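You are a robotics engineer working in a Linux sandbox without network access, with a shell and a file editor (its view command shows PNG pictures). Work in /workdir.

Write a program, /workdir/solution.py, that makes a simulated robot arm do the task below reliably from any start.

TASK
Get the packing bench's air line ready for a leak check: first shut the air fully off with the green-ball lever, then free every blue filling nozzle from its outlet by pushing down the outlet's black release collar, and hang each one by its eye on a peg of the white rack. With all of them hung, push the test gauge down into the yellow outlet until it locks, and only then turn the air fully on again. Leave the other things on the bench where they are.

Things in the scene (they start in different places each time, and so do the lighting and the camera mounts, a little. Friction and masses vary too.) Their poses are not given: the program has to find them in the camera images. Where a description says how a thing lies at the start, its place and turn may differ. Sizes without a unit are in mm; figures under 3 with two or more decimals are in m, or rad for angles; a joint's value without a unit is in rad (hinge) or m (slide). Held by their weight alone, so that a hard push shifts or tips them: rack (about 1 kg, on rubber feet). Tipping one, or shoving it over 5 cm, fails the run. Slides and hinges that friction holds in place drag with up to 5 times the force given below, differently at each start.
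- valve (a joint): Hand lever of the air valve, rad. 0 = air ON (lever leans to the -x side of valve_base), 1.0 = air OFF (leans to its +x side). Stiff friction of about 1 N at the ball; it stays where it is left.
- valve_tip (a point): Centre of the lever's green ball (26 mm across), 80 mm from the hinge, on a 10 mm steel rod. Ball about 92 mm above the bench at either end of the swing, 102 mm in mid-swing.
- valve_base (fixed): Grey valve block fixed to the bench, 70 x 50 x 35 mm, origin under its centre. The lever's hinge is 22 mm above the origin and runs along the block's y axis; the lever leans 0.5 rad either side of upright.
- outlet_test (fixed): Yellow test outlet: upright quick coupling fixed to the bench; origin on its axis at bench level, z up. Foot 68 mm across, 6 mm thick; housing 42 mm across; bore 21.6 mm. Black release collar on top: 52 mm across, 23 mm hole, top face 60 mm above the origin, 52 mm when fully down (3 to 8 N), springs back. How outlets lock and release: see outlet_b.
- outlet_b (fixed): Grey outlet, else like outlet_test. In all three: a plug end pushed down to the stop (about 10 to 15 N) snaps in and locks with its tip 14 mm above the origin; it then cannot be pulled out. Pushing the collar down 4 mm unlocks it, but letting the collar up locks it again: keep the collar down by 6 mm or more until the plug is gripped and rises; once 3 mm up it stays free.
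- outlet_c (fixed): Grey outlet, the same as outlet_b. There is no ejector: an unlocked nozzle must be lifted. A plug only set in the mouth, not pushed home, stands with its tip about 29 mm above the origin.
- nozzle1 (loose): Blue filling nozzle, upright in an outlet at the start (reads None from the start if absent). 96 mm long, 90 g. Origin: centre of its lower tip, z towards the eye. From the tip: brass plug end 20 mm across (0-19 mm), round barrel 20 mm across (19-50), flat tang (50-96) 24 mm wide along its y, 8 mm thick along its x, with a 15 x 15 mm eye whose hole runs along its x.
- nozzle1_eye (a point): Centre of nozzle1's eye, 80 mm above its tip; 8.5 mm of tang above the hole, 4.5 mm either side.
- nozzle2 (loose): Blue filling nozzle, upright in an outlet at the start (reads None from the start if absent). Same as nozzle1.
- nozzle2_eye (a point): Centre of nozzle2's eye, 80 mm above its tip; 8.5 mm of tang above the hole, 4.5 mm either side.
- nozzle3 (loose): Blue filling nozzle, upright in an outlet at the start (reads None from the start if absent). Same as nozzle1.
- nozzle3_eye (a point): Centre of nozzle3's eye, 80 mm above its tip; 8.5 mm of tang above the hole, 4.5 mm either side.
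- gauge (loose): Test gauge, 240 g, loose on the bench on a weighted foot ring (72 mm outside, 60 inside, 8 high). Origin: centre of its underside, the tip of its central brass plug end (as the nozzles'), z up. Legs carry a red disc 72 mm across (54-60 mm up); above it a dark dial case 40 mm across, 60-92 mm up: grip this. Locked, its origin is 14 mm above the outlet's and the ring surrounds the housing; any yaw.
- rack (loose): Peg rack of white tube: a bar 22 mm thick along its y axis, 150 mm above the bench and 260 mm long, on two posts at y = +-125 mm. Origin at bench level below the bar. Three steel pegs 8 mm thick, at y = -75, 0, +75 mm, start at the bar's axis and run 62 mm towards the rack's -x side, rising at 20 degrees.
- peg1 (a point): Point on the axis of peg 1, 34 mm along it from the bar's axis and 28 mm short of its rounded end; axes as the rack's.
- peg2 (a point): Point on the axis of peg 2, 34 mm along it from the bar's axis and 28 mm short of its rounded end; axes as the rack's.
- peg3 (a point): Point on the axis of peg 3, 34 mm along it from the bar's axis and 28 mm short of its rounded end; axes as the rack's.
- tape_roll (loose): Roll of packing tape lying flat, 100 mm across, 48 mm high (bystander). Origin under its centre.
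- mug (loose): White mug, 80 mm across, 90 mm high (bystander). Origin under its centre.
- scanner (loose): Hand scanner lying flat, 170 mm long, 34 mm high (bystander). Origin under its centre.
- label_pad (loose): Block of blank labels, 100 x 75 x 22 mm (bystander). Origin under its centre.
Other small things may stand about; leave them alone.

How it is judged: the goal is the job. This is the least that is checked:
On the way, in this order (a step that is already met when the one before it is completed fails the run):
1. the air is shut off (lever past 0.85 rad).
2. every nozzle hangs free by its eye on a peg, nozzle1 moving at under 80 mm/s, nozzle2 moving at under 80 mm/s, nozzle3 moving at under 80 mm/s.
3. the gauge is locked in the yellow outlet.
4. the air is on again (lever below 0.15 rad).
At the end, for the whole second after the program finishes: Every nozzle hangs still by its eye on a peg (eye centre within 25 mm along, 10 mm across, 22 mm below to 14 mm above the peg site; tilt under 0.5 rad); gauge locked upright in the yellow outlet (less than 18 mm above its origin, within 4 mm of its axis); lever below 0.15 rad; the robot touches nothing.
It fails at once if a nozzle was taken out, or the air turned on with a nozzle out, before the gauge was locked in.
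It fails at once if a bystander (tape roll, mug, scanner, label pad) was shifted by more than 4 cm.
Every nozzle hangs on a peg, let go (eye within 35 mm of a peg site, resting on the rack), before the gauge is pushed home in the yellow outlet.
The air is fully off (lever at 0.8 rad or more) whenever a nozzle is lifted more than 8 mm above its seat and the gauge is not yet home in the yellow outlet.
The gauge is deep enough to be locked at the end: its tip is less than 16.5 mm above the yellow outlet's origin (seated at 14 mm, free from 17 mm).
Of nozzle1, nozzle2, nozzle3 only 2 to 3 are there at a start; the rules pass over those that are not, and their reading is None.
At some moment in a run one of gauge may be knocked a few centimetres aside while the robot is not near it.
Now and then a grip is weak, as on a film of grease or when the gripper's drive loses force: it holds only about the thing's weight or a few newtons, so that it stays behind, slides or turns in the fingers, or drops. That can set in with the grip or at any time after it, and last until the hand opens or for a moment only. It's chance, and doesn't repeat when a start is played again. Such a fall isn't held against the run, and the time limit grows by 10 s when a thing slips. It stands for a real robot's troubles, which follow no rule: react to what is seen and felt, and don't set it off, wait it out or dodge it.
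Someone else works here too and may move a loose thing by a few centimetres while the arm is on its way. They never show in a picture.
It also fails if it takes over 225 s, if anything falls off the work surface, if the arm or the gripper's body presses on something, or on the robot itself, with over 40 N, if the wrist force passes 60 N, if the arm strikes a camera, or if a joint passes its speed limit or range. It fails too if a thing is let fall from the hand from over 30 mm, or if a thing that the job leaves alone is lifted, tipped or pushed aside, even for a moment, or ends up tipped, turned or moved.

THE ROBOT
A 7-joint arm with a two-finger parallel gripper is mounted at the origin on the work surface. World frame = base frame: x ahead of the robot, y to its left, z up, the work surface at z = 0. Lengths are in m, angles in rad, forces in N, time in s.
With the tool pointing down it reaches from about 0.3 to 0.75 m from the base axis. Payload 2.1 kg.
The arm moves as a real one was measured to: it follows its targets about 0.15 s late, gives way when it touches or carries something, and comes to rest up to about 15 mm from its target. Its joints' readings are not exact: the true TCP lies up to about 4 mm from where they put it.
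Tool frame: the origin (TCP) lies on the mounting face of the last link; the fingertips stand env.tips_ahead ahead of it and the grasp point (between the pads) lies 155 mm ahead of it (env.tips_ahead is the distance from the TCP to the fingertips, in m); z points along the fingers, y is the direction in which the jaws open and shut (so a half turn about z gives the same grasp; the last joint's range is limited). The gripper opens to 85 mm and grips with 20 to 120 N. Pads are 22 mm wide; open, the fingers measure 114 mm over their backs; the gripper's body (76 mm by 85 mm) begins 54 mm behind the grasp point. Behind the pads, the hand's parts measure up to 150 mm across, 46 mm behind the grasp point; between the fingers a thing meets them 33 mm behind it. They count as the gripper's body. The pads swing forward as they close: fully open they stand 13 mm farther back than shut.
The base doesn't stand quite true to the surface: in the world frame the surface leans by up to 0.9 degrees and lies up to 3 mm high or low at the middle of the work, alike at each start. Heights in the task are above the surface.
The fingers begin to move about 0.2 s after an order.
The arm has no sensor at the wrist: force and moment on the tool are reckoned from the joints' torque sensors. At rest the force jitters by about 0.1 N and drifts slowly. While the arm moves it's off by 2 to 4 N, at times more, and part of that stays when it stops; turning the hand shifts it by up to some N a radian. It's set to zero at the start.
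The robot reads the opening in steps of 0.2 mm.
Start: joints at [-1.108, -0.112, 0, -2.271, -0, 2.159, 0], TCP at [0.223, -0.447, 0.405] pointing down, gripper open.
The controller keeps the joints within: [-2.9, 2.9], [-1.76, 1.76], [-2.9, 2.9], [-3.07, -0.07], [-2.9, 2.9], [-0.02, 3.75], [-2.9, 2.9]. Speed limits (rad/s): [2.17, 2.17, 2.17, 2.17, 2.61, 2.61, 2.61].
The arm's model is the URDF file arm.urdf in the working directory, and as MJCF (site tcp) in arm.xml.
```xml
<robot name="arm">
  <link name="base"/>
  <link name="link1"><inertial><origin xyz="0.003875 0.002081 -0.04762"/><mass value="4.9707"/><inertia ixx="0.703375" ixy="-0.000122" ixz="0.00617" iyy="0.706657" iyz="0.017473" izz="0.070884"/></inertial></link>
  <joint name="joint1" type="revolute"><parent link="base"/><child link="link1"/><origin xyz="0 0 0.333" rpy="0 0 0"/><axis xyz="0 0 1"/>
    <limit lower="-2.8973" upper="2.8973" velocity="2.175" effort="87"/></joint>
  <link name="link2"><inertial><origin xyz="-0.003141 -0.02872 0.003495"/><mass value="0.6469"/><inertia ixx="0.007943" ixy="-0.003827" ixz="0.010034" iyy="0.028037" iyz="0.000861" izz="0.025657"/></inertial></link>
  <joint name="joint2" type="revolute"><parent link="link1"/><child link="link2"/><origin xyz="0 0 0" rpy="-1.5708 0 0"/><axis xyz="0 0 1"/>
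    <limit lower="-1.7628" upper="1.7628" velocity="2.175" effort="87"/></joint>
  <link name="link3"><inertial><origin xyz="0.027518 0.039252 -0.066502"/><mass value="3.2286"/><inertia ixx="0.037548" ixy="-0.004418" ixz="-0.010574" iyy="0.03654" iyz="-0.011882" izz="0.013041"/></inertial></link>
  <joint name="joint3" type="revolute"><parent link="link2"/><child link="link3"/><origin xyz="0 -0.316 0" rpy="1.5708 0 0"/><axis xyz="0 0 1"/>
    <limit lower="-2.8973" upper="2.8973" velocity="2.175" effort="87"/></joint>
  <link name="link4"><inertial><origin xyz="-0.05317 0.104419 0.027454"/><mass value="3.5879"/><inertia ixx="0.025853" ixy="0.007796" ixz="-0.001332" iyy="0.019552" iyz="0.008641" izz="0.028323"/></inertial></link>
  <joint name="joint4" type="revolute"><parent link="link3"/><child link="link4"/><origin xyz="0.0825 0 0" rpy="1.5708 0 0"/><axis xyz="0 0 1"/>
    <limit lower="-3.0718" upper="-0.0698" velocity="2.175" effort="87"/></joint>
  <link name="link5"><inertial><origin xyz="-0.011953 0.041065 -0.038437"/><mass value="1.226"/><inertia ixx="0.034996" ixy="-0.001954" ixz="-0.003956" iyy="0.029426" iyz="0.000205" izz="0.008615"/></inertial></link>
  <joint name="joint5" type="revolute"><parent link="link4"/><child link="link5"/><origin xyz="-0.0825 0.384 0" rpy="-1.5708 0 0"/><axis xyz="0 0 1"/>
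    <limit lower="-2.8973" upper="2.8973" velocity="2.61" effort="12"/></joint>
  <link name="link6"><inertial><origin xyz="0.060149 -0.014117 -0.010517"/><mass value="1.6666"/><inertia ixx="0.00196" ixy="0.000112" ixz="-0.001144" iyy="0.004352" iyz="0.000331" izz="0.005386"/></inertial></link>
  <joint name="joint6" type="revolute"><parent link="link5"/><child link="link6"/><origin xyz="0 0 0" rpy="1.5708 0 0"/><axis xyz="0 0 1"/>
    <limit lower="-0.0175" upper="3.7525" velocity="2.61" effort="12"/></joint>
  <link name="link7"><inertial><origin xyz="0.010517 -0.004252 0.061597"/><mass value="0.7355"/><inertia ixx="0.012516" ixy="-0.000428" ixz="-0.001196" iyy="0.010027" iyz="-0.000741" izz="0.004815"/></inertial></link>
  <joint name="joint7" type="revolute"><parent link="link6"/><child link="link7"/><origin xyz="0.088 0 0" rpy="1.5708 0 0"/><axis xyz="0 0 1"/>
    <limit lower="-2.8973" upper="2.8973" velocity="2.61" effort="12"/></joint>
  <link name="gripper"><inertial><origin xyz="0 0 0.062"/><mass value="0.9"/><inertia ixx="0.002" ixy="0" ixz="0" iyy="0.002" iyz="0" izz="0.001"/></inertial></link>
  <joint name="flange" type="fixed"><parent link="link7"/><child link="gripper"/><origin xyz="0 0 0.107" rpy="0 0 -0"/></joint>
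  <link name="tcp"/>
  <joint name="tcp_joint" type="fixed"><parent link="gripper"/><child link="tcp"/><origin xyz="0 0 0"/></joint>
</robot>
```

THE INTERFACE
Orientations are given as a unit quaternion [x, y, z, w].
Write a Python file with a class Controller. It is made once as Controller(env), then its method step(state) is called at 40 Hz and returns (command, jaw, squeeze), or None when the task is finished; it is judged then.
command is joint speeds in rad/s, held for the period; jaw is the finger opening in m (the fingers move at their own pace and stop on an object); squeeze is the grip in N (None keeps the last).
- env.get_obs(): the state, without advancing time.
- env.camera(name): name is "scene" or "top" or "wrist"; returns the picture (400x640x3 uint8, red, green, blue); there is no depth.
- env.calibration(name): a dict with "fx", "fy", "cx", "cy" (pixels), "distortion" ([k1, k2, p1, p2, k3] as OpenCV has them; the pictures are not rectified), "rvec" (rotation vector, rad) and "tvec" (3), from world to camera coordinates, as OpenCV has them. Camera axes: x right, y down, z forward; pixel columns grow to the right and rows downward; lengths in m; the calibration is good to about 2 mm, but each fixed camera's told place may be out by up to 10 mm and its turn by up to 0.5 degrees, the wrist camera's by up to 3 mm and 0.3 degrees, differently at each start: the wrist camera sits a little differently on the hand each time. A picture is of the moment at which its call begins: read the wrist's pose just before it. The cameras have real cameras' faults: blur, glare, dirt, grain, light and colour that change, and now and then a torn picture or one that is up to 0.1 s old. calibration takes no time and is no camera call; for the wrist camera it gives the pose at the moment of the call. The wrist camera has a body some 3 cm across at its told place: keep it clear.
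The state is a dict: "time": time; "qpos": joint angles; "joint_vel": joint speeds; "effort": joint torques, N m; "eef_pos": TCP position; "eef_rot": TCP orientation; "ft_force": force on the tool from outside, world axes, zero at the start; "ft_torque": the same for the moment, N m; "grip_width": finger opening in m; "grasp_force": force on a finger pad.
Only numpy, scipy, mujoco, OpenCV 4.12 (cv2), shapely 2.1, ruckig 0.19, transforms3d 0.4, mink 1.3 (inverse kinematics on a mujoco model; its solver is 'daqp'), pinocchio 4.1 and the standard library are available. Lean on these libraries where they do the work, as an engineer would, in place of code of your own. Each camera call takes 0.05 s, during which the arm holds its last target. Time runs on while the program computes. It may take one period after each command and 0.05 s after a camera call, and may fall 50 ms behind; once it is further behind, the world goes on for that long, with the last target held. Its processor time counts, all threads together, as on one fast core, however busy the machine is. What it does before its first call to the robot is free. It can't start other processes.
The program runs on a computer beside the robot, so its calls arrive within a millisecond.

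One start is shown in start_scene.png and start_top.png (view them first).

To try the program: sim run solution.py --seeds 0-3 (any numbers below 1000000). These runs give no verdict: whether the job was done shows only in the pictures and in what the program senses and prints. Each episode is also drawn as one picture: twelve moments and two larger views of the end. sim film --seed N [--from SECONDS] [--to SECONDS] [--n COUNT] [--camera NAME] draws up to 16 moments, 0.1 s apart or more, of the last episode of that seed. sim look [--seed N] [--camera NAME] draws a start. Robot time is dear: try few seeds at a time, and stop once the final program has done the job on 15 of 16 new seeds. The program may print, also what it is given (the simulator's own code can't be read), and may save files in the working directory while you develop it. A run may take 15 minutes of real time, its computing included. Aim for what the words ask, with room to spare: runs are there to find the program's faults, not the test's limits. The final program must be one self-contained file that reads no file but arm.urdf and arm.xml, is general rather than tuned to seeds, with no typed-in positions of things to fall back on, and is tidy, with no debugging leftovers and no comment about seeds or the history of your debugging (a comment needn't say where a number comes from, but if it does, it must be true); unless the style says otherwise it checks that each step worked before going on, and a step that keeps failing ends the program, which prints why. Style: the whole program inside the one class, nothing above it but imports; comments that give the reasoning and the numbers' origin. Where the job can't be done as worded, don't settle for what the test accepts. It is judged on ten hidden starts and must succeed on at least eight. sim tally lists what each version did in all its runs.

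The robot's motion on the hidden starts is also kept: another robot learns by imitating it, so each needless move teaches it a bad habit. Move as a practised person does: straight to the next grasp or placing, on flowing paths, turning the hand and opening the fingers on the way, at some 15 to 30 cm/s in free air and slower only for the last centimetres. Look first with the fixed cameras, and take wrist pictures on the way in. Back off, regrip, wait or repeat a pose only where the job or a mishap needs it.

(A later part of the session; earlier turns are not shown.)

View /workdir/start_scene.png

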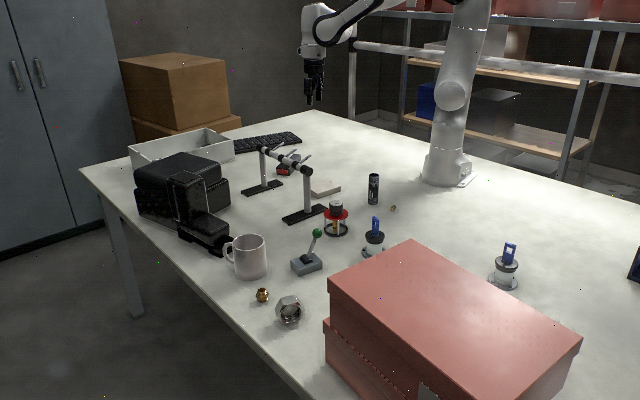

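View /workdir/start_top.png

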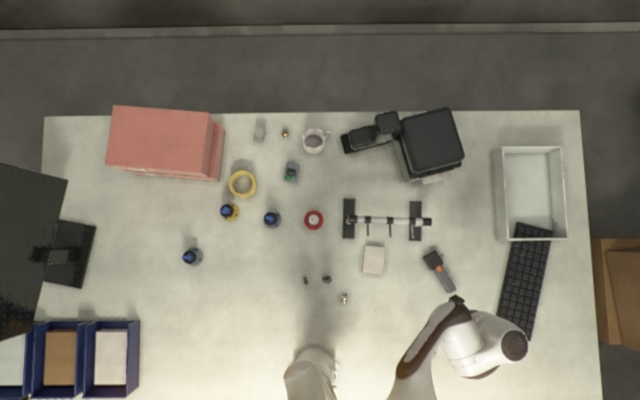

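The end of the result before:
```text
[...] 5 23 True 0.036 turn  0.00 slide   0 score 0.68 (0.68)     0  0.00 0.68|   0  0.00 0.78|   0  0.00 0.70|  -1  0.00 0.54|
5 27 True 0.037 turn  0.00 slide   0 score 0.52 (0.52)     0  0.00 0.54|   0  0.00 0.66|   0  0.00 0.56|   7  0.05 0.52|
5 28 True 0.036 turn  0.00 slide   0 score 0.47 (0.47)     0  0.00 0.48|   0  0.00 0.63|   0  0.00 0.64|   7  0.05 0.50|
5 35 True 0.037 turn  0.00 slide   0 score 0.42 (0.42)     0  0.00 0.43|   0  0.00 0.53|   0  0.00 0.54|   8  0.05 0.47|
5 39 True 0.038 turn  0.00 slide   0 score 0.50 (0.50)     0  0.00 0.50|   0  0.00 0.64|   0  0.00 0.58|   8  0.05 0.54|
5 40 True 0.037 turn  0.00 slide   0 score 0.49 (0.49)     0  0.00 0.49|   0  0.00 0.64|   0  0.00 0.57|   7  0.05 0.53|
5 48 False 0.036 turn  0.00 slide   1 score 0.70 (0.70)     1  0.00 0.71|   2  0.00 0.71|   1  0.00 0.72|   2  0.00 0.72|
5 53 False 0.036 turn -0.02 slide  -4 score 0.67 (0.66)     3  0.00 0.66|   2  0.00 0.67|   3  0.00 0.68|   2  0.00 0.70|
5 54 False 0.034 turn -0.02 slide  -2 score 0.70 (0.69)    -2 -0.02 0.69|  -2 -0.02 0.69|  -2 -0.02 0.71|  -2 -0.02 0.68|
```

```bash
cd /workdir && cp solution.py dev/sol_v9.py && cat > dev/edit1.py <<'EOF'
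s=open('dev/sol_v9.py').read()
def between(a,b,new):
    global s
    i=s.index(a);j=s.index(b,i);s=s[:i]+new+s[j:]
def rep(a,b):
    global s
    assert s.count(a)==1,(s.count(a),a);s=s.replace(a,b)

rep("    MOVED = [0, 1, 3, 4, 5, 6]  # joint 3 stays at zero, which keeps the elbow up\n",
    "    POSTURE = np.array([0, 0, 2, 0, .5, 0, 0]) * 1e-5  # a faint pull of joints 3 and 5 to zero keeps the elbow up\n")
rep("if self.held and state['grip_width'] < self.held.width - 0.006:","if self.held and state['grip_width'] < 0.005:")
rep("        self.things, self.held = [], None\n        self.hung = []\n","        self.things, self.held, self.fallen, self.hung = [], None, None, []\n")

between("    def run(self):","    def wait(self, seconds):",'''    def run(self):
        self.target = self.state['qpos'].copy()
        self.solved = self.target.copy()
        self.last = self.state
        self.base = self.pose()
        self.survey()
        yield from self.find_camera_mount()
        yield from self.turn_valve(1.)
        x, y, _ = (self.gauge.p - self.rack.p) @ self.rack.R
        if -0.115 < x < 0.04 and abs(y) < 0.125:
            self.say('the gauge stands where the nozzles must pass: moving it aside')
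            yield from self.move_gauge(self.park_gauge)
        while self.full_outlets():
            outlet = min(self.full_outlets(), key=lambda o: np.linalg.norm(o.p - self.goal[:3]))
            yield from self.move_nozzle(outlet)
        yield from self.move_gauge(self.plug_gauge)
        yield from self.turn_valve(0.)
        yield from self.wait_until(self.arrival + self.LAG)
        self.say('done')

    def full_outlets(self):
        return [outlet for outlet in self.outlets if outlet.full]

    # ---------------------------------------------------------------- the valve

    def turn_valve(self, angle):
        """Grip the ball and lead it along its arc to the stop."""
        ball = self.lever
        best_lean = lambda: self.clearest([(0, 0, roll) for roll in (0, .2, -.2, .4, -.4)], ball,
                                          lambda lean: [self.at_ball(a, lean) for a in (0, .5, 1)])
        for _ in range(self.TRIES):
            self.jaw, self.squeeze = 0.044, 25.
            if not (yield from self.close_in(ball, lambda: self.at_ball(ball.angle, best_lean(), 0.036))):
                raise self.Failure('the wrist camera does not show the green ball')
            lean = best_lean()
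            yield from self.descend(ball, lambda: self.at_ball(ball.angle, lean))
            yield from self.wait_until(self.arrival - 0.2)
            hinge = ball.p - self.swing(ball.angle)
            if (yield from self.close_on(0.025)):
                yield from self.lead_ball(angle, lean)
            yield from self.let_go(0.044)
            self.stroke(self.at_ball(ball.angle, lean, 0.065), 0.16)
            yield from self.wait(0.25)
            self.blur(ball, 0.02, 0)
            if (yield from self.retry(lambda: self.look(ball))):
                ball.angle = self.lever_angle(ball.p - hinge)
                if abs(ball.angle - angle) < 0.1:
                    self.say(f'air {"off" if angle else "on"}, lever at {ball.angle:.2f} rad')
                    return
            self.say('the lever is not at its stop')
        raise self.Failure('the lever would not go to its stop')

    def lead_ball(self, angle, lean):
        """Swing the gripped ball, aiming a little past the stop: the arm is soft and lags under the drag."""
        ball, hinge = self.lever, self.lever.p - self.swing(self.lever.angle)
        sign, axes, rest = np.sign(angle - ball.angle), self.turn(ball.yaw).T, self.force.copy()
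        start, middle, end = (self.at_ball(a, lean) for a in np.linspace(ball.angle, angle + 0.08 * sign, 3))
        in_hand = lambda: self.lever_angle(ball.p + self.pose()[:3] - start[:3] - hinge)

        def stopped():
            left, drag = sign * (angle - in_hand()), sign * (rest - self.force) @ axes[0]
            return left < 0.005 or left < 0.08 and self.speed() < 0.004 or drag > 14 or self.state['grip_width'] < 0.015
        self.soft = axes[1:]
        self.stroke(end, 0.11, bulge=(middle - (start + end) / 2)[2])
        yield from self.wait_for(stopped, self.arrival - self.now + 0.5)
        ball.angle = in_hand()
        ball.p = hinge + self.swing(ball.angle)
        self.relax()

    def swing(self, angle):
        """From the valve's origin to its ball."""
        return self.turn(self.lever.yaw) @ self.ball_at(angle) / 1000

    def lever_angle(self, swing):
        return float(np.clip(0.5 + np.arcsin(np.clip(swing @ self.turn(self.lever.yaw)[:, 0] / 0.08, -1, 1)), 0, 1))

    def at_ball(self, angle, lean, back=0.):
        """Hand pose with the fingertips 12 mm past the ball's centre when the lever is at this angle."""
        centre = self.lever.p - self.swing(self.lever.angle) + self.swing(angle)
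        return self.backed(np.r_[centre, np.add(lean, (self.lever.yaw, 0, 0))], back - 0.012)

    # ---------------------------------------------------------------- the nozzles

    def move_nozzle(self, outlet):
        """Hang an outlet's nozzle. One that slides or falls is stood in the outlet and gripped afresh."""
        # Filled from the far side, hung nozzles do not hide the rack; two of them get the outer pegs.
        pegs = (-0.075, 0., 0.075) if len(self.hung) + len(self.full_outlets()) > 2 else (-0.075, 0.075)
        peg = next(peg for peg in pegs if peg not in self.hung)
        for _ in range(2 * self.TRIES):
            try:
                if not outlet.full:
                    if outlet.doubtful:
                        self.say('no third nozzle after all')
                        return
                    if (yield from self.pick_up_nozzle()):
                        yield from self.stand_nozzle(outlet)
                elif (yield from self.free_nozzle(outlet, peg)):
                    if (yield from self.check_hold()) > 0.005:
                        self.say('the nozzle slides in the fingers: putting it back')
                        self.brake()
                        yield from self.stand_nozzle(outlet)
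                    else:
                        yield from self.hang_nozzle(peg)
            except self.Slip:
                self.say('the nozzle slipped')
                outlet.full, outlet.seats = self.hand_within(0.03, outlet.p), self.SEATS
                self.blur(outlet, 0, 0.7)
                yield from self.recoil(0.042)
            if not outlet.full and self.hand_within(0.07, self.peg_point(peg, 0.034)):
                if (yield from self.retry(lambda: self.hangs_on(peg), 8)):
                    self.hung.append(peg)
                    self.say('nozzle hung')
                    return
        raise self.Failure('a nozzle could not be hung')

    def free_nozzle(self, outlet, peg):
        """Press the collar with the fingertips astride the tang, shut them on its edges, set off for the peg.

        Gripping the edges leaves the eye open between the fingers, ready to be threaded.
        """
        self.jaw, self.squeeze = 0.034, 30.
        above = lambda height: np.r_[outlet.p + outlet.R[:, 2] * height, self.yaw(outlet.R), 0, 0]
        if not (yield from self.close_in(outlet, lambda: above(outlet.seat + 0.115))):
            self.say('the wrist camera shows no nozzle in the outlet')
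            outlet.full = False
            return False
        yield from self.descend(outlet, lambda: above(outlet.seat + 0.039))
        rest = self.force[2]
        if (yield from self.wait_for(lambda: self.force[2] - rest > 12, self.arrival - self.now - 0.3)):
            self.say('the fingers met something above the collar')
            self.relax()
            self.blur(outlet, 0.005, 0.5)
            return False
        if outlet.seat < 0.02:
            # The collar's spring takes up to 8 N; more than that at a standstill means it is fully down.
            self.soft, self.push[2] = self.UPRIGHT, -10
            yield from self.wait_until(self.arrival + 0.1)
            if not (yield from self.wait_for(lambda: self.force[2] - rest > 8 and self.speed() < 0.003, 0.6)):
                self.push[2] = -16
                yield from self.wait(0.3)
        else:
            yield from self.wait_until(self.arrival)
        outlet.full = yield from self.close_on(0.024)
        if outlet.full:
            # With the collar down, 38 mm of the nozzle stick out past the fingertips.
            self.held = Record(shape=self.NOZZLE, R=self.DOWN, p=self.tip + (0, 0, 0.038))
            outlet.doubtful = False
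            self.relax()
            self.soft = self.LEVEL
            self.stroke(np.r_[outlet.p + outlet.R[:, 2] * 0.125, self.goal[3:]], 0.12)
            if (yield from self.unless(lambda: self.force[2] - rest < -10, self.lift_nozzle(outlet, peg))):
                return True
            self.say('the nozzle is still locked')
            outlet.full, outlet.seats = True, self.SEATS
        elif not outlet.doubtful:
            self.say('the fingers missed the tang')
            outlet.full = True
            self.blur(outlet, 0.005, 0.7)
        self.relax()
        yield from self.let_go(0.034)
        return False

    def lift_nozzle(self, outlet, peg):
        # Its depth in the fingers is known now, so this picture fixes its place across the pads,
        # which later pictures could not tell from a slide.
        clear = self.now + 0.55
        view = yield from self.wrist_view(bare=True)
        fit = yield from self.fit(view.from_tool, self.TANG, self.held.R, self.held.p,
                                  (.003, .001, .0003, .003, .003, .01), (10, 6, 3, 2.5))
        if fit and fit.good > 0.3:
            self.held.R, self.held.p = fit.R, fit.p
        yield from self.wait_until(clear)
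        outlet.full = False
        self.travel(self.over_peg(peg))
        yield from self.wait(0.35)
        self.soft = self.FIRM
        return True

    def hang_nozzle(self, peg):
        """The fingers only open once a picture shows the peg through the eye."""
        for _ in range(self.TRIES):
            if not (yield from self.close_in(self.rack, lambda: self.over_peg(peg))):
                raise self.Failure('the wrist camera does not show the rack')
            rest = self.force.copy()
            bumped = lambda: np.linalg.norm(self.force - rest) > 7
            if (yield from self.unless(bumped, self.thread_eye(peg))):
                yield from self.let_go(0.042)
                self.stroke(self.goal + (0, 0, 0.085, 0, 0, 0), 0.18)
                yield from self.wait(0.4)
                return
            self.say('the eye is not on the peg: backing off')
            self.relax()
            back = 0.1 + (self.pose()[:3] - self.rack.p) @ self.rack.R[:, 0]
            self.stroke(self.goal + np.r_[max(back, 0) * self.rack.R @ self.PEG_AXIS, 0, 0, 0], 0.1)
            self.blur(self.rack, 0.02, 0.08)
            yield from self.wait_until(self.arrival - 0.2)
        raise self.Failure('the eye would not go over the peg')

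    def thread_eye(self, peg):
        """Come down before the peg and slide onto it.

        The nozzle leans with the peg's rise, which opens the eye's play from 3 to 6 mm.
        """
        before = lambda: self.on_peg(peg, 0.088, 0.26)
        yield from self.descend(self.rack, before, 0.12)
        yield from self.wait_until(self.arrival - 0.65)
        yield from self.check_hold()
        self.stroke(before(), least=0.45)
        yield from self.wait_until(self.arrival - 0.3)
        self.stroke(self.on_peg(peg, 0.046, 0.26), 0.05)
        under_way = self.now + 0.4
        if (yield from self.rack_moved(peg)):
            self.say('the rack has been moved')
            return False
        yield from self.wait_until(under_way)

        def slide_on():
            yield from self.wait_until(self.arrival - 0.35)
            self.stroke(self.on_peg(peg, 0.034, 0.08, sag=0.001), duration=0.7)
            yield from self.wait_until(self.arrival - 0.25)
            return (yield from self.retry(self.threaded, 2))
        # About 3.5 N at the peg would start to tip the rack.
        rest = self.force.copy()
        return (yield from self.unless(lambda: (rest - self.force) @ self.rack.R[:, 0] > 3, slide_on()))

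    def peg_point(self, peg, along):
        return self.rack.p + self.rack.R @ ((0, peg, 0.15) + along * self.PEG_AXIS)

    def on_peg(self, peg, along, tilt, sag=0.):
        """Hand pose that puts the held nozzle's eye on a peg's axis, its top tilted to the bar."""
        return self.carrying(self.EYE, self.peg_point(peg, along) - (0, 0, sag), self.yaw(self.rack.R), tilt)

    def over_peg(self, peg):
        """The camera only sees the pegs from above, so the path to one arcs over this pose."""
        return self.on_peg(peg, 0.088, 0) + (0, 0, 0.09, 0, 0, 0)

    def pick_up_nozzle(self):
        """Find the fallen nozzle and grip its barrel aslant, so that the hand can then stand it up."""
        place = yield from self.find('nozzle', self.spot_fallen)
        nozzle = self.fallen = self.add_thing('fallen nozzle', place, 0, 1.5, 0.01)
        self.covariance[nozzle.index, nozzle.index][2, 2] += 0.01 ** 2  # it may lie on something
        self.jaw, self.squeeze = 0.044, 50.
        radial = np.arctan2(place[1], place[0])
        if not (yield from self.close_in(nozzle, lambda: np.r_[nozzle.p[:2], 0.13, radial, 0, 0])):
            return False
        # The camera goes on the eye's side if it can, to be on top when the nozzle stands. A grip
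        # a little askew will do, as the fingers roll the barrel straight.
        yaws = radial + (self.yaw(nozzle.R) - radial + np.array([np.pi, 0])) % (2 * np.pi) - np.pi
        turns = [(yaw + askew, pitch * side, 0) for yaw, side in zip(yaws, (1, -1))
                 for pitch in (-0.6, -0.35) for askew in (0, 0.3, -0.3)]
        at = lambda turn, back=0.: self.backed(np.r_[nozzle.p + (0, 0, 0.006), turn], back)
        turn = self.clearest(turns, nozzle, lambda turn: [at(turn, 0.07), at(turn)])
        yield from self.close_in(nozzle, lambda: at(turn, 0.07))
        yield from self.descend(nozzle, lambda: at(turn), 0.07)
        self.soft, rest = self.UPRIGHT, self.force[2]
        if (yield from self.wait_for(lambda: self.force[2] - rest > 5, self.arrival - self.now)):
            self.relax()
        if not (yield from self.close_on(0.021)):
            yield from self.recoil(0.044)
            return False
        R, p = self.in_tool(self.turn(turn[0] + np.pi * (turn[1] > 0)), nozzle.p)
        self.held = Record(shape=self.NOZZLE, R=R @ self.LYING_R, p=p * (1, 0, 1) + R @ self.LYING_P)
        self.soft = self.FIRM
        self.stroke(self.backed(self.goal, 0.09), 0.12)
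        yield from self.wait_until(self.arrival - 0.4)
        yield from self.check_hold()
        return True

    def stand_nozzle(self, outlet):
        """Set the held nozzle in the outlet's mouth, as deep as the fingers can go without touching the collar."""
        axis = self.held.R[:, 2]
        bare = (self.tip - self.held.p) @ axis - 0.011 * abs(axis[0])
        yield from self.lower_into(outlet, max(0.031, 0.063 - bare))
        yield from self.wait_for(lambda: self.speed() < 0.004, 0.5)
        self.relax()
        yield from self.let_go(0.04)
        self.stroke(self.backed(self.goal, 0.08), 0.14)
        outlet.full, outlet.seat, outlet.seats = True, self.SEATS[1], self.SEATS
        self.blur(outlet, 0, 0.7)
        yield from self.wait_until(self.arrival - 0.3)

    # ---------------------------------------------------------------- the gauge

    def move_gauge(self, deliver):
        for _ in range(2 * self.TRIES):
            try:
                if (yield from self.take_gauge()) and (yield from deliver()):
                    return
            except self.Slip:
                self.say('the gauge slipped')
                if not self.hand_within(0.03, self.gauge.p):
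                    self.gauge.p[:2] = self.pose()[:2]
                self.blur(self.gauge, 0.03, 0)
                yield from self.recoil(0.062)
        raise self.Failure('the gauge could not be put in its place')

    def take_gauge(self):
        """Grip the dial case from above, or aslant where the rack is in the way."""
        gauge = self.gauge
        self.jaw, self.squeeze = 0.062, 60.
        at = lambda turn, back=0.: self.backed(np.r_[gauge.p + gauge.R[:, 2] * 0.079, turn], back - 0.012)
        hover = lambda turn: at(turn, 0.05 + 0.07 * abs(np.sin(turn[1])))
        turns = [(yaw, pitch, 0) for pitch in (0, -.3, .3, -.6, -.85, -1.05) for yaw in (0, .4, -.4, .8, -.8)]
        best_turn = lambda: self.clearest(turns, gauge, lambda turn: [hover(turn), at(turn)])
        if not (yield from self.close_in(gauge, lambda: hover(best_turn()))):
            gauge.p[:2] = yield from self.find('gauge', self.spot_gauge)
            self.blur(gauge, 0.01, 0)
            return False
        turn = best_turn()
        yield from self.descend(gauge, lambda: at(turn))
        rest = self.force.copy()
        bumped = yield from self.wait_for(lambda: np.linalg.norm(self.force - rest) > 8, self.arrival - self.now - 0.2)
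        if bumped or not (yield from self.close_on(0.039)):
            self.say('the fingers missed the gauge')
            self.relax()
            yield from self.let_go(0.062)
            self.stroke(hover(turn), 0.12)
            self.blur(gauge, 0.02, 0)
            return False
        R, p = self.in_tool(self.turn(turn[0]), gauge.p)
        self.held = Record(shape=self.HELD_GAUGE, R=R, p=p * (1, 0, 1))
        self.push[2] = 2.4  # its weight
        self.stroke(hover(turn), 0.12)
        yield from self.wait_until(self.arrival - 0.5)
        return True

    def plug_gauge(self):
        outlet = self.test_outlet
        self.travel(self.carrying(np.zeros(3), outlet.p + (0, 0, 0.088), self.goal[3]))
        yield from self.wait(0.1)
        if (yield from self.check_hold()) > 0.007:
            self.say('the gauge slides in the fingers: setting it down')
            self.brake()
            yield from self.set_gauge_down(self.gauge.p)
            return False
        yield from self.lower_into(outlet, 0.028)
        # It snaps in at 10 to 15 N, and then stands at 14 mm instead of 29.
        for push in (18, 24, 30):
            self.stroke(self.goal - (0, 0, self.goal[2] - self.pose()[2] + self.plug_height(outlet) - 0.014, 0, 0, 0),
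                        duration=0.6)
            self.soft, self.push[2] = self.ALL_WAYS, -push
            yield from self.wait_until(self.arrival + 0.1)
            yield from self.wait_for(lambda: self.speed() < 0.003, 1.)
            yield from self.check_hold()
            if self.plug_height(outlet) < 0.02:
                self.say(f'gauge locked at {self.plug_height(outlet) * 1000:.0f} mm')
                self.relax()
                yield from self.release_gauge(outlet.p + (0, 0, 0.014))
                return True
        raise self.Failure('the gauge would not lock in the yellow outlet')

    def park_gauge(self):
        yield from self.set_gauge_down(np.r_[self.spot_free_place(), self.gauge.p[2]])
        return True

    def set_gauge_down(self, place):
        yaw = self.goal[3]
        at = lambda height: self.carrying(np.zeros(3), place + (0, 0, height), yaw)
        self.travel(at(0.03))
        yield from self.wait_until(self.arrival - 0.45)
        yield from self.check_hold()
        self.stroke(at(-0.006), 0.05)
        yield from self.wait(0.3)
        rest = self.force[2]
        yield from self.wait_for(lambda: self.force[2] - rest > 4, self.arrival - self.now + 0.2)
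        self.relax()
        yield from self.release_gauge(place)

    def release_gauge(self, place):
        yield from self.let_go(0.058)
        self.gauge.p = place
        self.blur(self.gauge, 0.005, 0)
        self.stroke(self.backed(self.goal, 0.045), 0.16)
        yield from self.wait(0.5 * abs(np.sin(self.goal[4])))

    # ---------------------------------------------------------------- shared steps

    def close_in(self, thing, goal):
        """Travel to goal(), steering by pictures of the thing; false if they do not show it.

        Returns as the hand starts to slow down, so that the next stroke can take over.
        """
        self.travel(goal())
        self.blur(thing, 0.0015, 0.004)
        beside_rack = thing is not self.rack and np.linalg.norm((thing.p - self.rack.p)[:2]) < 0.27
        seen = missed = due = 0
        while missed < 6:
            left = self.arrival - self.now
            if seen >= 2 and left < 0.62:
                to_go = np.abs(self.goal - self.reference(np.array([self.now + 0.2]))[0])
                if left < 0.45 and to_go[:2].max() < 0.003 and to_go[3:].max() < 0.06:
                    return True
            elif self.now >= due and (left < 0.62 or left < 1.7 and self.in_sight(thing)):
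                due = self.now + 0.22
                if (yield from self.look(thing)):
                    seen += 1
                    self.stroke(goal(), 0.15, least=max(0.4, self.arrival - self.now - 0.35))
                elif left < 0.62:
                    missed += 1
                continue
            elif self.now >= due and beside_rack and self.in_sight(self.rack):
                due = self.now + 0.4
                yield from self.look(self.rack)  # the hand will need room beside it
                continue
            yield
        return seen > 0

    def descend(self, thing, goal, speed=0.09):
        """Start the last stretch to goal(), and trim it by one more picture."""
        self.stroke(goal(), speed)
        yield from self.wait(0.15)
        if (yield from self.look(thing)):
            self.stroke(goal(), least=0.5)

    def lower_into(self, outlet, depth):
        """Lower the held plug's tip into an outlet's mouth. If it lands on the collar, try round about."""
        over = lambda yaw, height, aside=(0, 0): self.carrying(np.zeros(3), outlet.p + outlet.R @ (*aside, height), yaw)
        # A slanted hand must not lean out over the far side of the bench, which the survey does not cover.
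        outward = lambda yaw: self.turn(*over(yaw, 0)[3:])[:2, 2] @ outlet.p[:2]
        yaws = [self.goal[3] + 0.5 * k for k in sorted(range(-8, 9), key=abs)]
        yaw, = self.clearest([(yaw,) for yaw in yaws if outward(yaw) < 0.1], outlet,
                             lambda turn: [over(*turn, 0.088), over(*turn, 0.014)])
        if not (yield from self.close_in(outlet, lambda: over(yaw, 0.088))) and not outlet.seen:
            raise self.Failure(f'the wrist camera does not show the {outlet.name}')
        yield from self.check_hold()
        self.stroke(over(yaw, 0.088), least=0.35)
        for aside in 0.0035 * np.array([(0, 0), (1, 0), (-1, 0), (0, 1), (0, -1), (1, 1), (-1, -1), (1, -1), (-1, 1)]):
            if aside.any():
                self.say('the plug landed on the collar')
                self.relax()
                self.soft = self.FIRM
                self.stroke(over(yaw, 0.072, aside), 0.05)
                yield from self.wait_until(self.arrival)
            self.stroke(over(yaw, depth, aside), 0.05)
            rest, end = self.force[2], self.arrival + 0.3
            reached = lambda height: self.wait_for(
                lambda: self.plug_height(outlet) < height or self.force[2] - rest > 9, end - self.now)
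            yield from reached(0.062)
            self.soft = self.LEVEL  # from here the mouth guides it
            yield from reached(depth + 0.006)
            if self.plug_height(outlet) < max(0.046, depth + 0.006):
                return
        raise self.Failure(f'the plug would not enter the {outlet.name}')

    def plug_height(self, outlet):
        R, p = self.tool()
        return (p + R @ self.held.p - outlet.p)[2]

    def carrying(self, point, place, yaw, tilt=0.):
        """Hand pose that puts a point of the held thing at a place, the thing tilted this much from upright."""
        up = self.DOWN @ self.held.R[:, 2]
        angles = yaw, tilt - np.arctan2(up[0], up[2]), 0
        offset = self.held.p + self.held.R @ point - self.tip
        return np.r_[place - self.turn(*angles) @ self.DOWN @ offset, angles]

    def backed(self, pose, distance):
        """The pose, drawn back along the fingers."""
        return np.r_[pose[:3] + self.turn(*pose[3:])[:, 2] * distance, pose[3:]]

    def hand_within(self, distance, place):
        return np.linalg.norm(self.pose()[:2] - place[:2]) < distance

    def close_on(self, width):
        """Shut the fingers; true if they stop on something of about this width."""
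        def stopped():
            gap = self.state['grip_width'] - width
            return gap < -0.008 or gap < 0.004 and self.state['grasp_force'] > 0.6 * self.squeeze
        self.jaw = 0.
        yield from self.wait(0.25)
        yield from self.wait_for(stopped, 0.6)
        return abs(self.state['grip_width'] - width) < 0.005

    def let_go(self, opening):
        self.jaw, self.held = opening, None
        self.push[:] = 0
        yield from self.wait_for(lambda: self.state['grip_width'] > opening - 0.008, 1.)
        self.soft = self.FIRM

    def recoil(self, opening):
        """With nothing left in the fingers: stop, open them and get clear of whatever is below."""
        self.brake()
        yield from self.let_go(opening)
        if self.goal[2] < 0.15:
            self.stroke(self.backed(self.goal, 0.07), 0.15)
        yield from self.wait_until(self.arrival - 0.2)

    def find(self, name, spot):
        """Place of a strayed thing, by the top camera. If the arm hides it, draw back, then swing aside."""
        bearing = np.arctan2(self.goal[1], self.goal[0])
        for swing in (0, -0.7, 0.7):
            self.travel(np.r_[self.turn(bearing + swing)[:2, 0] * 0.33, 0.22, bearing + swing, 0, 0])
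            yield from self.wait_until(self.arrival + self.LAG)
            place, strength = spot(self.top_view())
            if strength > 0.05:
                return place
        raise self.Failure(f'the top camera does not show where the {name} went')

    def retry(self, check, tries=TRIES):
        """A single picture may be torn, so a check that fails gets a few more."""
        for _ in range(tries):
            if (yield from check()):
                return True
        return False

    @staticmethod
    def unless(alarm, steps):
        """The result of the steps, or false as soon as alarm() is true."""
        while not alarm():
            try:
                next(steps)
            except StopIteration as end:
                return end.value
            yield
        return False

''')

rep("    EYE = np.array([0, 0, .080])\n",'''    EYE = np.array([0, 0, .080])
    SEATS = (0.014, 0.029)  # a plug's tip when locked, and when only set in the mouth
    # A nozzle on its side, in a frame on the bench under its barrel, with x towards its tip.
    LYING_R, LYING_P = np.array([[0., 0, -1], [0, 1, 0], [1, 0, 0]]), np.array([.032, 0, .010])
''')

between("    def travel(self, goal):","    def clearance(self",'''    def travel(self, goal):
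        """Rise, cross and sink, overlapping the three as far as the things on the way allow."""
        start = self.goal
        length = np.linalg.norm(goal[:2] - start[:2])
        if length < 0.012:
            self.stroke(goal, 0.15)
            return
        share = np.linspace(0, 1, 50)
        floor = self.floor(start + share[:, None] * (goal - start))
        top = max(floor.max() + 0.008, start[2], goal[2] + 0.025)
        floor[np.minimum(share, 1 - share) * length < 0.003] = -1  # the ends are left and reached upright
        across = self.pace((goal - start) * (1, 1, 0, 1, 1, 1), self.CRUISE)
        rise = self.pace(np.r_[top - start[2], 0, 0, 0], 0.2)
        sink = max(self.pace(np.r_[top - goal[2], 0, 0, 0], 0.14), 0.9)
        ticks = np.linspace(0, across, 200)
        times = np.interp(share, self.progress(ticks, across), ticks)

        def clears(delay, rise, later=across):
            height = self.reference(self.now + delay + times)[:, 2] + (top - start[2]) * self.progress(delay + times, rise)
            return np.all(height - (top - goal[2]) * self.progress(times - later, sink) >= floor)
        # Set off as soon, climb as gently and sink as early as clears the floor.
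        delay = next((d for d in np.arange(0, 3, 0.05) if clears(d, rise)), 3)
        rise = next((r for r in np.linspace(max(rise, delay + across / 2), rise, 6) if clears(delay, r)), rise)
        later = next((t for t in np.arange(max(across - sink + 0.45, 0), across, 0.05) if clears(delay, rise, t)), across)
        self.stroke(np.r_[start[:2], top, start[3:]], duration=rise)
        self.stroke(np.r_[goal[:2], top, goal[3:]], duration=across, delay=delay)
        self.stroke(goal, duration=sink, delay=delay + later)

    def obstacles(self, but=None):
        """Balls (x, y, z, radius) that cover the things the survey locates."""
        def chain(thing, a, b, radius):
            count = 2 + int(np.linalg.norm(np.subtract(a, b)) / radius)
            return np.c_[thing.p + np.linspace(a, b, count) @ thing.R.T, np.full(count, radius)]
        rack, block = self.rack, -self.swing(self.lever.angle)
        balls = [chain(rack, (0, -.13, .15), (0, .13, .15), .014)]
        balls += [chain(rack, (0, y, 0), (0, y, .15), .012) for y in (-.125, .125)]
        balls += [chain(rack, (0, y, .15), (0, y, .15) + .058 * self.PEG_AXIS, .005) for y in (-.075, 0, .075)]
        balls += [chain(rack, (-.03, y, .08), (-.03, y, .165), .014) for y in self.hung]
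        balls += [chain(o, (0, 0, 0), (0, 0, .04), .028) for o in self.outlets if o is not but]
        balls += [chain(o, (0, 0, .06), (0, 0, o.seat + .086), .013) for o in self.full_outlets() if o is not but]
        if but is not self.lever:
            balls += [chain(self.lever, (0, 0, 0), block, .013), chain(self.lever, block, block, .042)]
        if but is not self.gauge and not (self.held and self.held.shape is self.HELD_GAUGE):
            balls.append(chain(self.gauge, (0, 0, .03), (0, 0, .075), .026))
        return np.vstack(balls)

    def floor(self, poses):
        """Lowest safe fingertip height at each pose's place and turn."""
        balls = self.obstacles()
        # Parts of the hand in the tool frame, with their reach sideways and down: the fingers,
        # the knuckles, the camera, the wrist and the load.
        parts = [(self.tip, .055, 0), ((0, 0, .075), .09, .058), ((-.076, -.01, .031), .04, .03), ((0, 0, -.06), .08, .07)]
        if self.held:
            parts.append((self.held.p, .055, 0))
        turns, need = Rotation.from_euler('ZYX', poses[:, 3:]), []
        for centre, reach, below in parts:
            offset = turns.apply(self.DOWN @ (centre - self.tip))
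            gap = np.linalg.norm((poses[:, :2] + offset[:, :2])[:, None] - balls[:, :2], axis=2) - balls[:, 3]
            # Things the survey does not locate, like the mug, are taken to be up to 100 mm high.
            under = np.where(gap < reach, balls[:, 2] + balls[:, 3], 0).max(1).clip(0.1)
            need.append(under + below - offset[:, 2])
        return np.max(need, axis=0) + 0.016

''')
between("    def clearest(self","    # ---------------------------------------------------------------- following",'''    def clearest(self, turns, thing, poses):
        """The first of the hand's turns in reach that leaves 14 mm of room at all poses, else the roomiest."""
        balls, best, most = self.obstacles(but=thing), None, 0.
        for turn in turns:
            room = min(self.clearance(pose, balls) for pose in poses(turn))
            if room > most and self.reachable(poses(turn)):
                best, most = turn, room
            if most > 0.014:
                break
        if best is None:
            raise self.Failure(f'the hand has no room at the {thing.name}')
        return best

    def reachable(self, poses):
        """Whether the arm gets to the poses in turn within its joints' ranges, its elbow still bent."""
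        q = self.solved
        for pose in [*np.linspace(self.pose(), poses[0], 6)[1:-1], *poses]:
            q = self.solve(pose, q)
            p, R, _, _ = self.kinematics(q)
            if np.linalg.norm(p - pose[:3]) > 0.002 or np.abs(R - self.turn(*pose[3:]) @ self.DOWN).max() > 0.01 or q[3] > -0.7:
                return False
        return True

''')
between("        for _ in range(8):\n            p, R, J, _ = self.kinematics(q)","        return q.clip(",'''        for _ in range(10):
            p, R, J, _ = self.kinematics(q)
            error = np.r_[pose[:3] - p, cv2.Rodrigues(goal @ R.T)[0][:, 0]]
            change = np.linalg.solve(J.T @ J + np.diag(self.POSTURE + 1e-7), J.T @ error - self.POSTURE * q)
            q += change / max(1, np.abs(change).max() / 0.3)
            if np.abs(change).max() < 5e-4:
                break
''')
rep("        self.last = self.state\n        return command","        self.last, self.lead = self.state, 0.\n        return command")
rep("        yield\n        self.lead = 0.\n","        yield\n")
rep("        self.STANDING = tang(11.7, 7.8)\n","        self.TANG = tang(11.7, 7.8)\n        self.LYING = [(paint, part @ self.LYING_R.T + self.LYING_P) for paint, part in self.NOZZLE]\n")
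rep("        self.GAUGE_BULK =","        self.HELD_GAUGE = self.GAUGE + [(self.DARK, disc(35.5, 1.5, 7))]\n        self.GAUGE_BULK =")
rep("        self.RACK = []\n        for side in (-1, 1):\n",'''        self.RACK, self.FEET = [], []
        for side in (-1, 1):
            self.FEET += [(self.DARK, self.box((-66, 0), (side * 103.2, side * 146.8), (1.4, 10))),
                          (self.HIDE, self.box((-3, 70), (side * 100, side * 150), (1.4, 11))),
                          (self.WHITE, self.rod((0, side * 125, 10), (0, side * 125, 140), 11.2))]
''')
between("    def shape(self, thing):","    def hand_shape",'''    def shapes(self, thing):
        """The shapes a thing may have, by the height of its nozzle's seat where that is in doubt."""
        if thing is self.lever:
            return {None: self.BALL}
        if thing is self.rack:
            return {None: self.RACK + self.hung_covers(140)}
        if thing is self.gauge:
            return {None: self.GAUGE}
        if thing is self.fallen:
            return {None: self.LYING}
        outlet = self.COLLAR + self.YELLOW_FOOT * (thing is self.test_outlet)
        if not thing.full:
            return {None: outlet}
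        return {seat: outlet + [(paint, part + (0, 0, seat)) for paint, part in self.TANG]
                + [(self.HIDE, self.rod((0, 0, 60), (0, 0, 50 + seat * 1000), 11.5, 12))] for seat in thing.seats}

    def hung_covers(self, low):
        return [(self.HIDE, self.box((-48, -12), (y * 1000 - 15, y * 1000 + 15), (low, 182))) for y in self.hung]

''')
rep("self.GAUGE_BULK if self.held.shape is self.GAUGE else","self.GAUGE_BULK if self.held.shape is self.HELD_GAUGE else")

rep("    # ---------------------------------------------------------------- where things are\n",'''    # ---------------------------------------------------------------- checks by the wrist camera

    def check_hold(self):
        """Measure where the held thing sits in the hand. Returns how far it has shifted, if it is seen at all."""
        held = self.held
        for _ in range(3):
            view = (yield from self.wrist_view(bare=True)).from_tool
            if held.shape is self.NOZZLE:
                point, (R, p) = self.EYE, self.slid_pose(view, held.R, held.p)
                if np.linalg.norm(p - held.p) > 0.003:
                    yield
                    R, p = self.slid_pose(view, R, p)
                fit = yield from self.fit(view, held.shape, R, p, (.0007, .0007, .0007, .01, .01, .01), (4, 2.5))
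            else:
                point = np.zeros(3)
                fit = yield from self.fit(view, held.shape, held.R, held.p, (.003, .002, .004, .01, .03, .001),
                                          (12, 6, 3, 2.5))
            if fit and fit.good > 0.3:
                shift = fit.p + fit.R @ point - held.p - held.R @ point
                held.R, held.p = fit.R, fit.p
                return np.linalg.norm(shift)
        return np.inf

    def slid_pose(self, view, R, p):
        """The nozzle's slide along itself and turn between the pads that best explain its cross edges."""
        points, normals, paints = self.outline(view, self.NOZZLE, R, p, step=5)
        cross = np.abs(normals[:, 1]) > 0.5
        pads, slides = self.tip - (0, 0, 0.015), np.arange(-0.0075, 0.04, 0.0015)
        turns = Rotation.from_euler('y', np.arange(-0.6, 0.61, 0.04)).as_matrix()
        slid = (points[cross] @ R.T + p - pads - slides[:, None, None] * R[:, 2]).reshape(-1, 3)
        pixels = self.project(view, slid @ turns.transpose(0, 2, 1) + pads).astype(np.float32)
        pixels = pixels.reshape(len(turns) * len(slides), -1, 2)
        score = np.zeros(len(pixels))
        for paint in set(paints[cross]):
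            slope = cv2.Sobel(cv2.GaussianBlur(self.tint(view, paint), (0, 0), 1.2), -1, 0, 1, scale=-1 / 8)
            mine = paints[cross] == paint
            met = cv2.remap(slope, pixels[:, mine], None, cv2.INTER_LINEAR)
            score += met / (np.abs(met) + 0.01) @ normals[cross][mine, 1]
        turn, slide = divmod(score.argmax(), len(slides))
        return turns[turn] @ R, pads + turns[turn] @ (p - pads - slides[slide] * R[:, 2])

    def threaded(self):
        """Whether the peg's grey end covers part of the blue tang; the camera looks at it from that side."""
        view = (yield from self.wrist_view(bare=True)).from_tool
        R, p = self.slid_pose(view, self.held.R, self.held.p)
        face = self.box((-4,), np.linspace(-9, 9, 13), np.linspace(54, 72, 10))
        blue = self.sample(self.tint(view, self.BLUE), self.project(view, face @ R.T + p)[None])
        return np.mean(blue < 0.45 * np.percentile(blue, 85)) > 0.17

    def rack_moved(self, peg):
        """Whether two pictures running put the rack's feet, which stay in view, over 8 mm out of place."""
        rack, feet, end = self.rack, self.FEET + self.hung_covers(65), np.array([-0.058, peg, 0])
        for _ in range(2):
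            view = yield from self.wrist_view()
            R, p = yield from self.search(view, feet, [(self.turn(yaw) @ rack.R, rack.p) for yaw in (0, -.1, .1)], 70)
            fit = R is not None and (yield from self.fit(view, feet, R, p, (.01, .01, 1e-4, 1e-4, 1e-4, .1), (5, 2.5)))
            if not fit or fit.good < 0.4 or np.linalg.norm(fit.p + fit.R @ end - rack.p - rack.R @ end) < 0.008:
                return False
        return True

    def hangs_on(self, peg):
        R = self.rack.R @ self.turn(0, 0.1)
        poses = [(R, self.peg_point(peg, along) - (0, 0, 0.003) - R @ self.EYE) for along in (0.018, 0.034)]
        view = yield from self.wrist_view()
        R, p = yield from self.search(view, self.NOZZLE, poses, 24)
        fit = R is not None and (yield from self.fit(view, self.NOZZLE, R, p, [.004] * 3 + [.1] * 3))
        return bool(fit) and fit.by_paint.get(self.BLUE, 0) > 0.35

    # ---------------------------------------------------------------- where things are
''')
rep("size=0., height=height,\n                       index=slice(n, n + 7), **more)","size=0., height=height, seen=False,\n                       index=slice(n, n + 7))\n        vars(thing).update(more)")
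between("        shape, loose = self.shape(thing)","    def sight_valve",'''        shapes, loose = self.shapes(thing), any(thing is other for other in (self.rack, self.gauge, self.fallen))
        doubt = np.sqrt(np.diag(self.covariance)[thing.index])
        camera = -view.R.T @ view.t
        # A picture may be up to 0.1 s old, which smears what it says along the hand's motion.
        smear = -view.twist[:3] - np.cross(view.twist[3:], thing.p - view.tip)
        reach = max(3 * doubt[:2].max() + 0.1 * np.linalg.norm(smear) + 0.006, 0.05 * loose)
        span = min(reach * view.K[0, 0] / np.linalg.norm(thing.p + (0, 0, thing.height) - camera), 100)
        paints = {paint for shape in shapes.values() for paint, _ in shape}
        turned = thing is self.rack or self.BLUE in paints
        yaw_step = 0.06 if thing is self.rack else 0.26
        count = int(min(2.5 * doubt[5], 3.2 if thing is self.fallen else 1.6) / yaw_step) * turned
        poses = [(self.turn(k * yaw_step) @ thing.R, thing.p) for k in range(-count, count + 1)]
        main = next(paint for paint in (self.BLUE, self.YELLOW, self.RED, self.GREEN, self.DARK) if paint in paints)
        fits = {}
        for seat, shape in shapes.items():
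            R, p = yield from self.search(view, shape, poses, span)
            fit = R is not None and (yield from self.fit(view, shape, R, p, [.01, .01, .005, .01, .01, .2 if turned else .001]))
            if fit and fit.good > 0.35 and fit.by_paint.get(main, 0) > 0.45:
                fits[seat] = fit
        if not fits:
            if loose:
                self.blur(thing, 0.01, 0.06)
            return False
        seat = max(fits, key=lambda seat: fits[seat].good)
        self.update(thing, view, fits[seat], smear)
        thing.seen = True
        if thing is self.lever and len(thing.sightings) < 5:
            yield from self.sight_valve(view, fits[seat])
        if seat:
            thing.seat = seat
            if abs(self.yaw(thing.R) - 0.2) > np.pi / 2 + 0.1:
                thing.R = thing.R @ self.turn(np.pi)  # the same grasp with less turning
        return True

''')
rep("        return Record(plan=plan, grey=","        return Record(plan=plan, camera=-view.R.T @ view.t, grey=")
rep("    def spot_rack(self, top):",'''    def spot_fallen(self, top):
        """The bluest spot that was not blue at the start, nor is a standing or hanging nozzle."""
        now, before = (self.ring(view.plan(view.blue, 0.01), 0, 9) for view in (top, self.first_top))
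        score = (now - cv2.dilate(before, np.ones((3, 3))).clip(0)) * (self.grid[..., 0] > 0.2)
        for point in [self.peg_point(peg, 0.022) for peg in self.hung]:
            for height in (0.09, 0.16):
                seen_at = top.camera + (np.r_[point[:2], height] - top.camera) * (top.camera[2] - 0.01) / (top.camera[2] - height)
                score *= self.beyond(seen_at, 0.025)
        return self.peak(score)

    def spot_free_place(self):
        """A place near the yellow outlet with no edge within 60 mm and room for the hand."""
        grey = cv2.blur(self.first_top.plan(self.first_top.grey, 0.02), (3, 3))
        edges = cv2.morphologyEx(grey, cv2.MORPH_GRADIENT, np.ones((3, 3)))
        cost = cv2.dilate(edges, cv2.getStructuringElement(cv2.MORPH_ELLIPSE, (41, 41))).clip(0.05)
        cost += 0.1 * np.linalg.norm(self.grid - self.test_outlet.p[:2], axis=2)
        free = self.beyond(self.rack.p, 0.26) & self.beyond(np.zeros(2), 0.45) & ~self.beyond(np.zeros(2), 0.62) & self.in_reach
        for thing in self.outlets + [self.lever]:
            free &= self.beyond(thing.p, 0.11)
        return self.peak(np.where(free, -cost, -np.inf))[0]

    def spot_rack(self, top):''')
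rep("        top, ring = self.top_view(), self.ring\n","        top, ring = self.top_view(), self.ring\n        self.first_top = top\n")
rep("0, 0.001, 0.06, lifted=False)","0, 0.001, 0.06)")
rep("""        self.test_outlet = self.add_thing('yellow outlet', test, 0.2, 0.7, 0.07, full=False, seat=0.014)
        self.outlets = [self.test_outlet]
""","""        self.outlets = []
        self.test_outlet = self.add_outlet('yellow outlet', test)
""")
rep("""            if np.linalg.norm(place - test) < 0.04:
                self.test_outlet.full = True
            else:
                self.outlets.append(self.add_thing('outlet', place, 0.2, 0.7, 0.07, full=True, seat=0.014))
""","""            outlet = self.test_outlet if np.linalg.norm(place - test) < 0.04 else self.add_outlet('outlet', place)
            outlet.full, outlet.doubtful = True, n == 2  # there are always two; the wrist camera settles a third
""")
rep("    def survey(self):",'''    def add_outlet(self, name, place):
        # Outlets look 0.8 % smaller than their shape, going by the height at which the fingers meet a collar.
        self.outlets.append(self.add_thing(name, place, 0.2, 0.7, 0.07, size=0.008, full=False,
                                           seat=self.SEATS[0], seats=self.SEATS[:1]))
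        return self.outlets[-1]

    def survey(self):''')
open('solution.py','w').write(s)
EOF
python3 dev/edit1.py && python3 dev/surv.py | head -5
cat > dev/t13.py <<'E'
from t9 import *
import time
np.set_printoptions(precision=2,suppress=True,linewidth=220)
for n in range(36):
    c,d=start(n);c.solved=c.state['qpos'].copy();c.base=c.pose();g=c.gauge
    x,y,_=(g.p-c.rack.p)@c.rack.R;way=-.115<x<.04 and abs(y)<.125
    c.jaw=.044;t=time.time();lean=c.clearest([(0,0,r) for r in (0,.2,-.2,.4,-.4)],c.lever,lambda l:[c.at_ball(a,l) for a in(0,.5,1)]);t1=time.time()-t
    t=time.time();c.travel(c.at_ball(0,lean,.036));t3=time.time()-t
    if not way:c.hung=[-.075,0,.075];[setattr(o,'full',False) for o in c.outlets]
    c.jaw=.062
    at = lambda turn, back=0.: c.backed(np.r_[g.p + g.R[:, 2] * 0.079, turn], back - 0.012)
    hover = lambda turn: at(turn, 0.05 + 0.07 * abs(np.sin(turn[1])))
    turns = [(yaw, pitch, 0) for pitch in (0, -.3, .3, -.6, -.85, -1.05) for yaw in (0, .4, -.4, .8, -.8)]
    t=time.time();tu=c.clearest(turns,g,lambda t:[hover(t),at(t)]);t2=time.time()-t
    print(n,way,lean,tu,'%.0f'%(c.clearance(at(tu),c.obstacles(g))*1e3),'%.3f %.3f %.3f'%(t1,t2,t3),c.solve(at(tu),c.solved),c.spot_free_place() if way else '','%.2f'%c.spot_gauge(c.first_top)[1])
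E
python3 dev/t13.py
```

```text
000 0.34 [ 1.33 -1.52 -0.43] r[ 0.53 -0.22  0.  ] g[0.46 0.13] l[0.57 0.08] y*[0.41 0.48] o*[0.61 0.25]
001 0.35 [1.   1.5  0.14] r[ 0.65 -0.13 -0.06] g[ 0.53 -0.06] l[0.5  0.07] y*[0.4  0.32] o*[0.52 0.24]
002 0.36 [ 1.72 -0.86  0.72] r[ 0.56 -0.3   0.  ] g[ 0.6  -0.01] l[0.61 0.14] y*[0.45 0.26] o*[0.53 0.19]
003 0.37 [-0.72 -0.58 -0.91] r[ 0.58 -0.19  0.18] g[0.44 0.05] l[ 0.65 -0.01] y[0.53 0.36] o*[0.53 0.18] o*[0.36 0.25]
004 0.38 [-0.73 -0.57  2.94] r[ 0.56 -0.11 -0.18] g[ 0.47 -0.07] l[0.46 0.1 ] y*[0.54 0.33] o*[0.55 0.42] o*[0.36 0.22]
0 False (0, 0, 0) (0, 0, 0) 76 0.016 0.012 0.007 [ 0.28  0.13 -0.   -2.47 -0.    2.61  0.28]  0.28
1 False (0, 0, 0) (0, 0, 0) 30 0.013 0.010 0.006 [-0.11  0.25 -0.   -2.3  -0.    2.55 -0.11]  0.28
2 False (0, 0, 0) (0, 0, 0) 69 0.013 0.012 0.006 [-0.01  0.41 -0.   -2.03 -0.    2.45 -0.01]  0.25
3 False (0, 0, 0) (0, 0, 0) 87 0.012 0.010 0.005 [ 0.11  0.04 -0.   -2.6  -0.    2.64  0.11]  0.32
4 True (0, 0, 0) (0, -0.3, 0) 16 0.012 0.015 0.006 [-0.14  0.07  0.04 -2.71  0.39  3.07 -0.49] [0.52 0.22] 0.28
5 False (0, 0, 0) (0, 0, 0) 50 0.012 0.009 0.005 [-0.06  0.2  -0.   -2.37 -0.    2.57 -0.06]  0.25
6 False (0, 0, 0) (0, 0, 0) 71 0.012 0.009 0.005 [-0.02  0.   -0.   -2.65 -0.    2.66 -0.02]  0.23
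7 False (0, 0, -0.4) (0, 0, 0) 68 0.021 0.007 0.004 [-0.19  0.13 -0.   -2.48 -0.    2.61 -0.19]  0.33
8 False (0, 0, 0) (0, 0, 0) 58 0.015 0.012 0.007 [ 0.05  0.28 -0.   -2.25 -0.    2.53  0.05]  0.25
9 False (0, 0, -0.2) (0, 0, 0) 98 0.034 0.011 0.006 [-0.05  0.18 -0.   -2.41 -0.    2.58 -0.05]  0.28
10 False (0, 0, 0) (0, 0, 0) 119 0.015 0.012 0.007 [ 0.09  0.06 -0.   -2.58 -0.    2.64  0.09]  0.28
11 False (0, 0, 0) (0, 0, 0) 41 0.014 0.009 0.006 [ 0.06  0.32 -0.   -2.19 -0.    2.51  0.06]  0.16
12 False (0, 0, 0) (0, 0, 0) 16 0.010 0.008 0.004 [ 0.24  0.15 -0.   -2.45 -0.    2.6   0.24]  0.27
13 False (0, 0, 0) (0, 0, 0) 61 0.008 0.007 0.004 [-0.04  0.06 -0.   -2.58 -0.    2.64 -0.04]  0.26
14 True (0, 0, 0) (0.4, -1.05, 0) 19 0.010 0.044 0.004 [-0.36  0.3  -0.01 -2.49  2.2   2.3  -2.79] [0.45 0.27] 0.16
15 False (0, 0, 0) (0.4, 0, 0) 16 0.009 0.015 0.004 [ 0.1   0.21 -0.   -2.36 -0.    2.57 -0.3 ]  0.25
16 False (0, 0, 0) (0, 0, 0) 22 0.011 0.008 0.004 [-0.14  0.4  -0.   -2.06 -0.    2.45 -0.14]  0.30
17 False (0, 0, 0) (0, 0, 0) 87 0.009 0.007 0.004 [-0.08  0.22 -0.   -2.35 -0.    2.56 -0.08]  0.29
18 False (0, 0, 0) (0, 0, 0) 18 0.015 0.012 0.006 [ 0.13  0.33 -0.   -2.18 -0.    2.5   0.13]  0.30
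19 False (0, 0, -0.2) (0, 0, 0) 127 0.030 0.012 0.006 [-0.06  0.07 -0.   -2.57 -0.    2.63 -0.06]  0.26
20 False (0, 0, -0.2) (0, 0, 0) 94 0.020 0.012 0.007 [-0.04  0.02 -0.   -2.63 -0.    2.65 -0.04]  0.27
21 False (0, 0, 0) (0, 0, 0) 42 0.013 0.011 0.006 [ 0.14  0.29 -0.   -2.24 -0.    2.53  0.14]  0.28
22 False (0, 0, 0) (0, 0, 0) 133 0.011 0.009 0.005 [ 0.09  0.04 -0.   -2.6  -0.    2.64  0.09]  0.04
23 False (0, 0, 0) (0, 0, 0) 40 0.016 0.009 0.005 [-0.06  0.27 -0.   -2.27 -0.    2.54 -0.06]  0.30
24 False (0, 0, 0) (0, 0, 0) 57 0.016 0.018 0.007 [ 0.1   0.28 -0.   -2.25 -0.    2.53  0.1 ]  0.28
25 False (0, 0, 0) (0, 0, 0) 52 0.012 0.010 0.005 [ 0.19  0.09 -0.   -2.53 -0.    2.62  0.19]  0.29
26 False (0, 0, 0) (0, 0, 0) 77 0.011 0.010 0.006 [ 0.19  0.02 -0.   -2.63 -0.    2.65  0.19]  0.25
27 False (0, 0, 0) (0, 0, 0) 31 0.011 0.009 0.005 [ 0.03  0.18 -0.   -2.41 -0.    2.58  0.03]  0.26
28 False (0, 0, 0) (0, 0, 0) 91 0.014 0.012 0.006 [-0.03  0.2  -0.   -2.38 -0.    2.57 -0.03]  0.32
29 False (0, 0, 0) (0, 0, 0) 24 0.011 0.011 0.005 [ 0.15  0.38 -0.   -2.09 -0.    2.47  0.15]  0.29
30 False (0, 0, 0) (0, 0, 0) 44 0.019 0.016 0.007 [ 0.17  0.25 -0.   -2.3  -0.    2.55  0.17]  0.29
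31 False (0, 0, 0) (0, 0, 0) 45 0.016 0.018 0.007 [-0.03  0.22 -0.   -2.34 -0.    2.56 -0.03]  0.34
32 False (0, 0, 0) (0, 0, 0) 34 0.009 0.007 0.004 [-0.15  0.04 -0.   -2.6  -0.    2.64 -0.15]  0.25
33 False (0, 0, -0.2) (0, 0, 0) 49 0.024 0.010 0.005 [ 0.1   0.17 -0.   -2.42 -0.    2.59  0.1 ]  0.29
34 False (0, 0, 0) (0, 0, 0) 38 0.015 0.012 0.007 [-0.03  0.22 -0.   -2.34 -0.    2.56 -0.03]  0.32
35 False (0, 0, 0) (0, 0, 0) 39 0.016 0.011 0.006 [ 0.31  0.03 -0.   -2.62 -0.    2.65  0.31]  0.19
```

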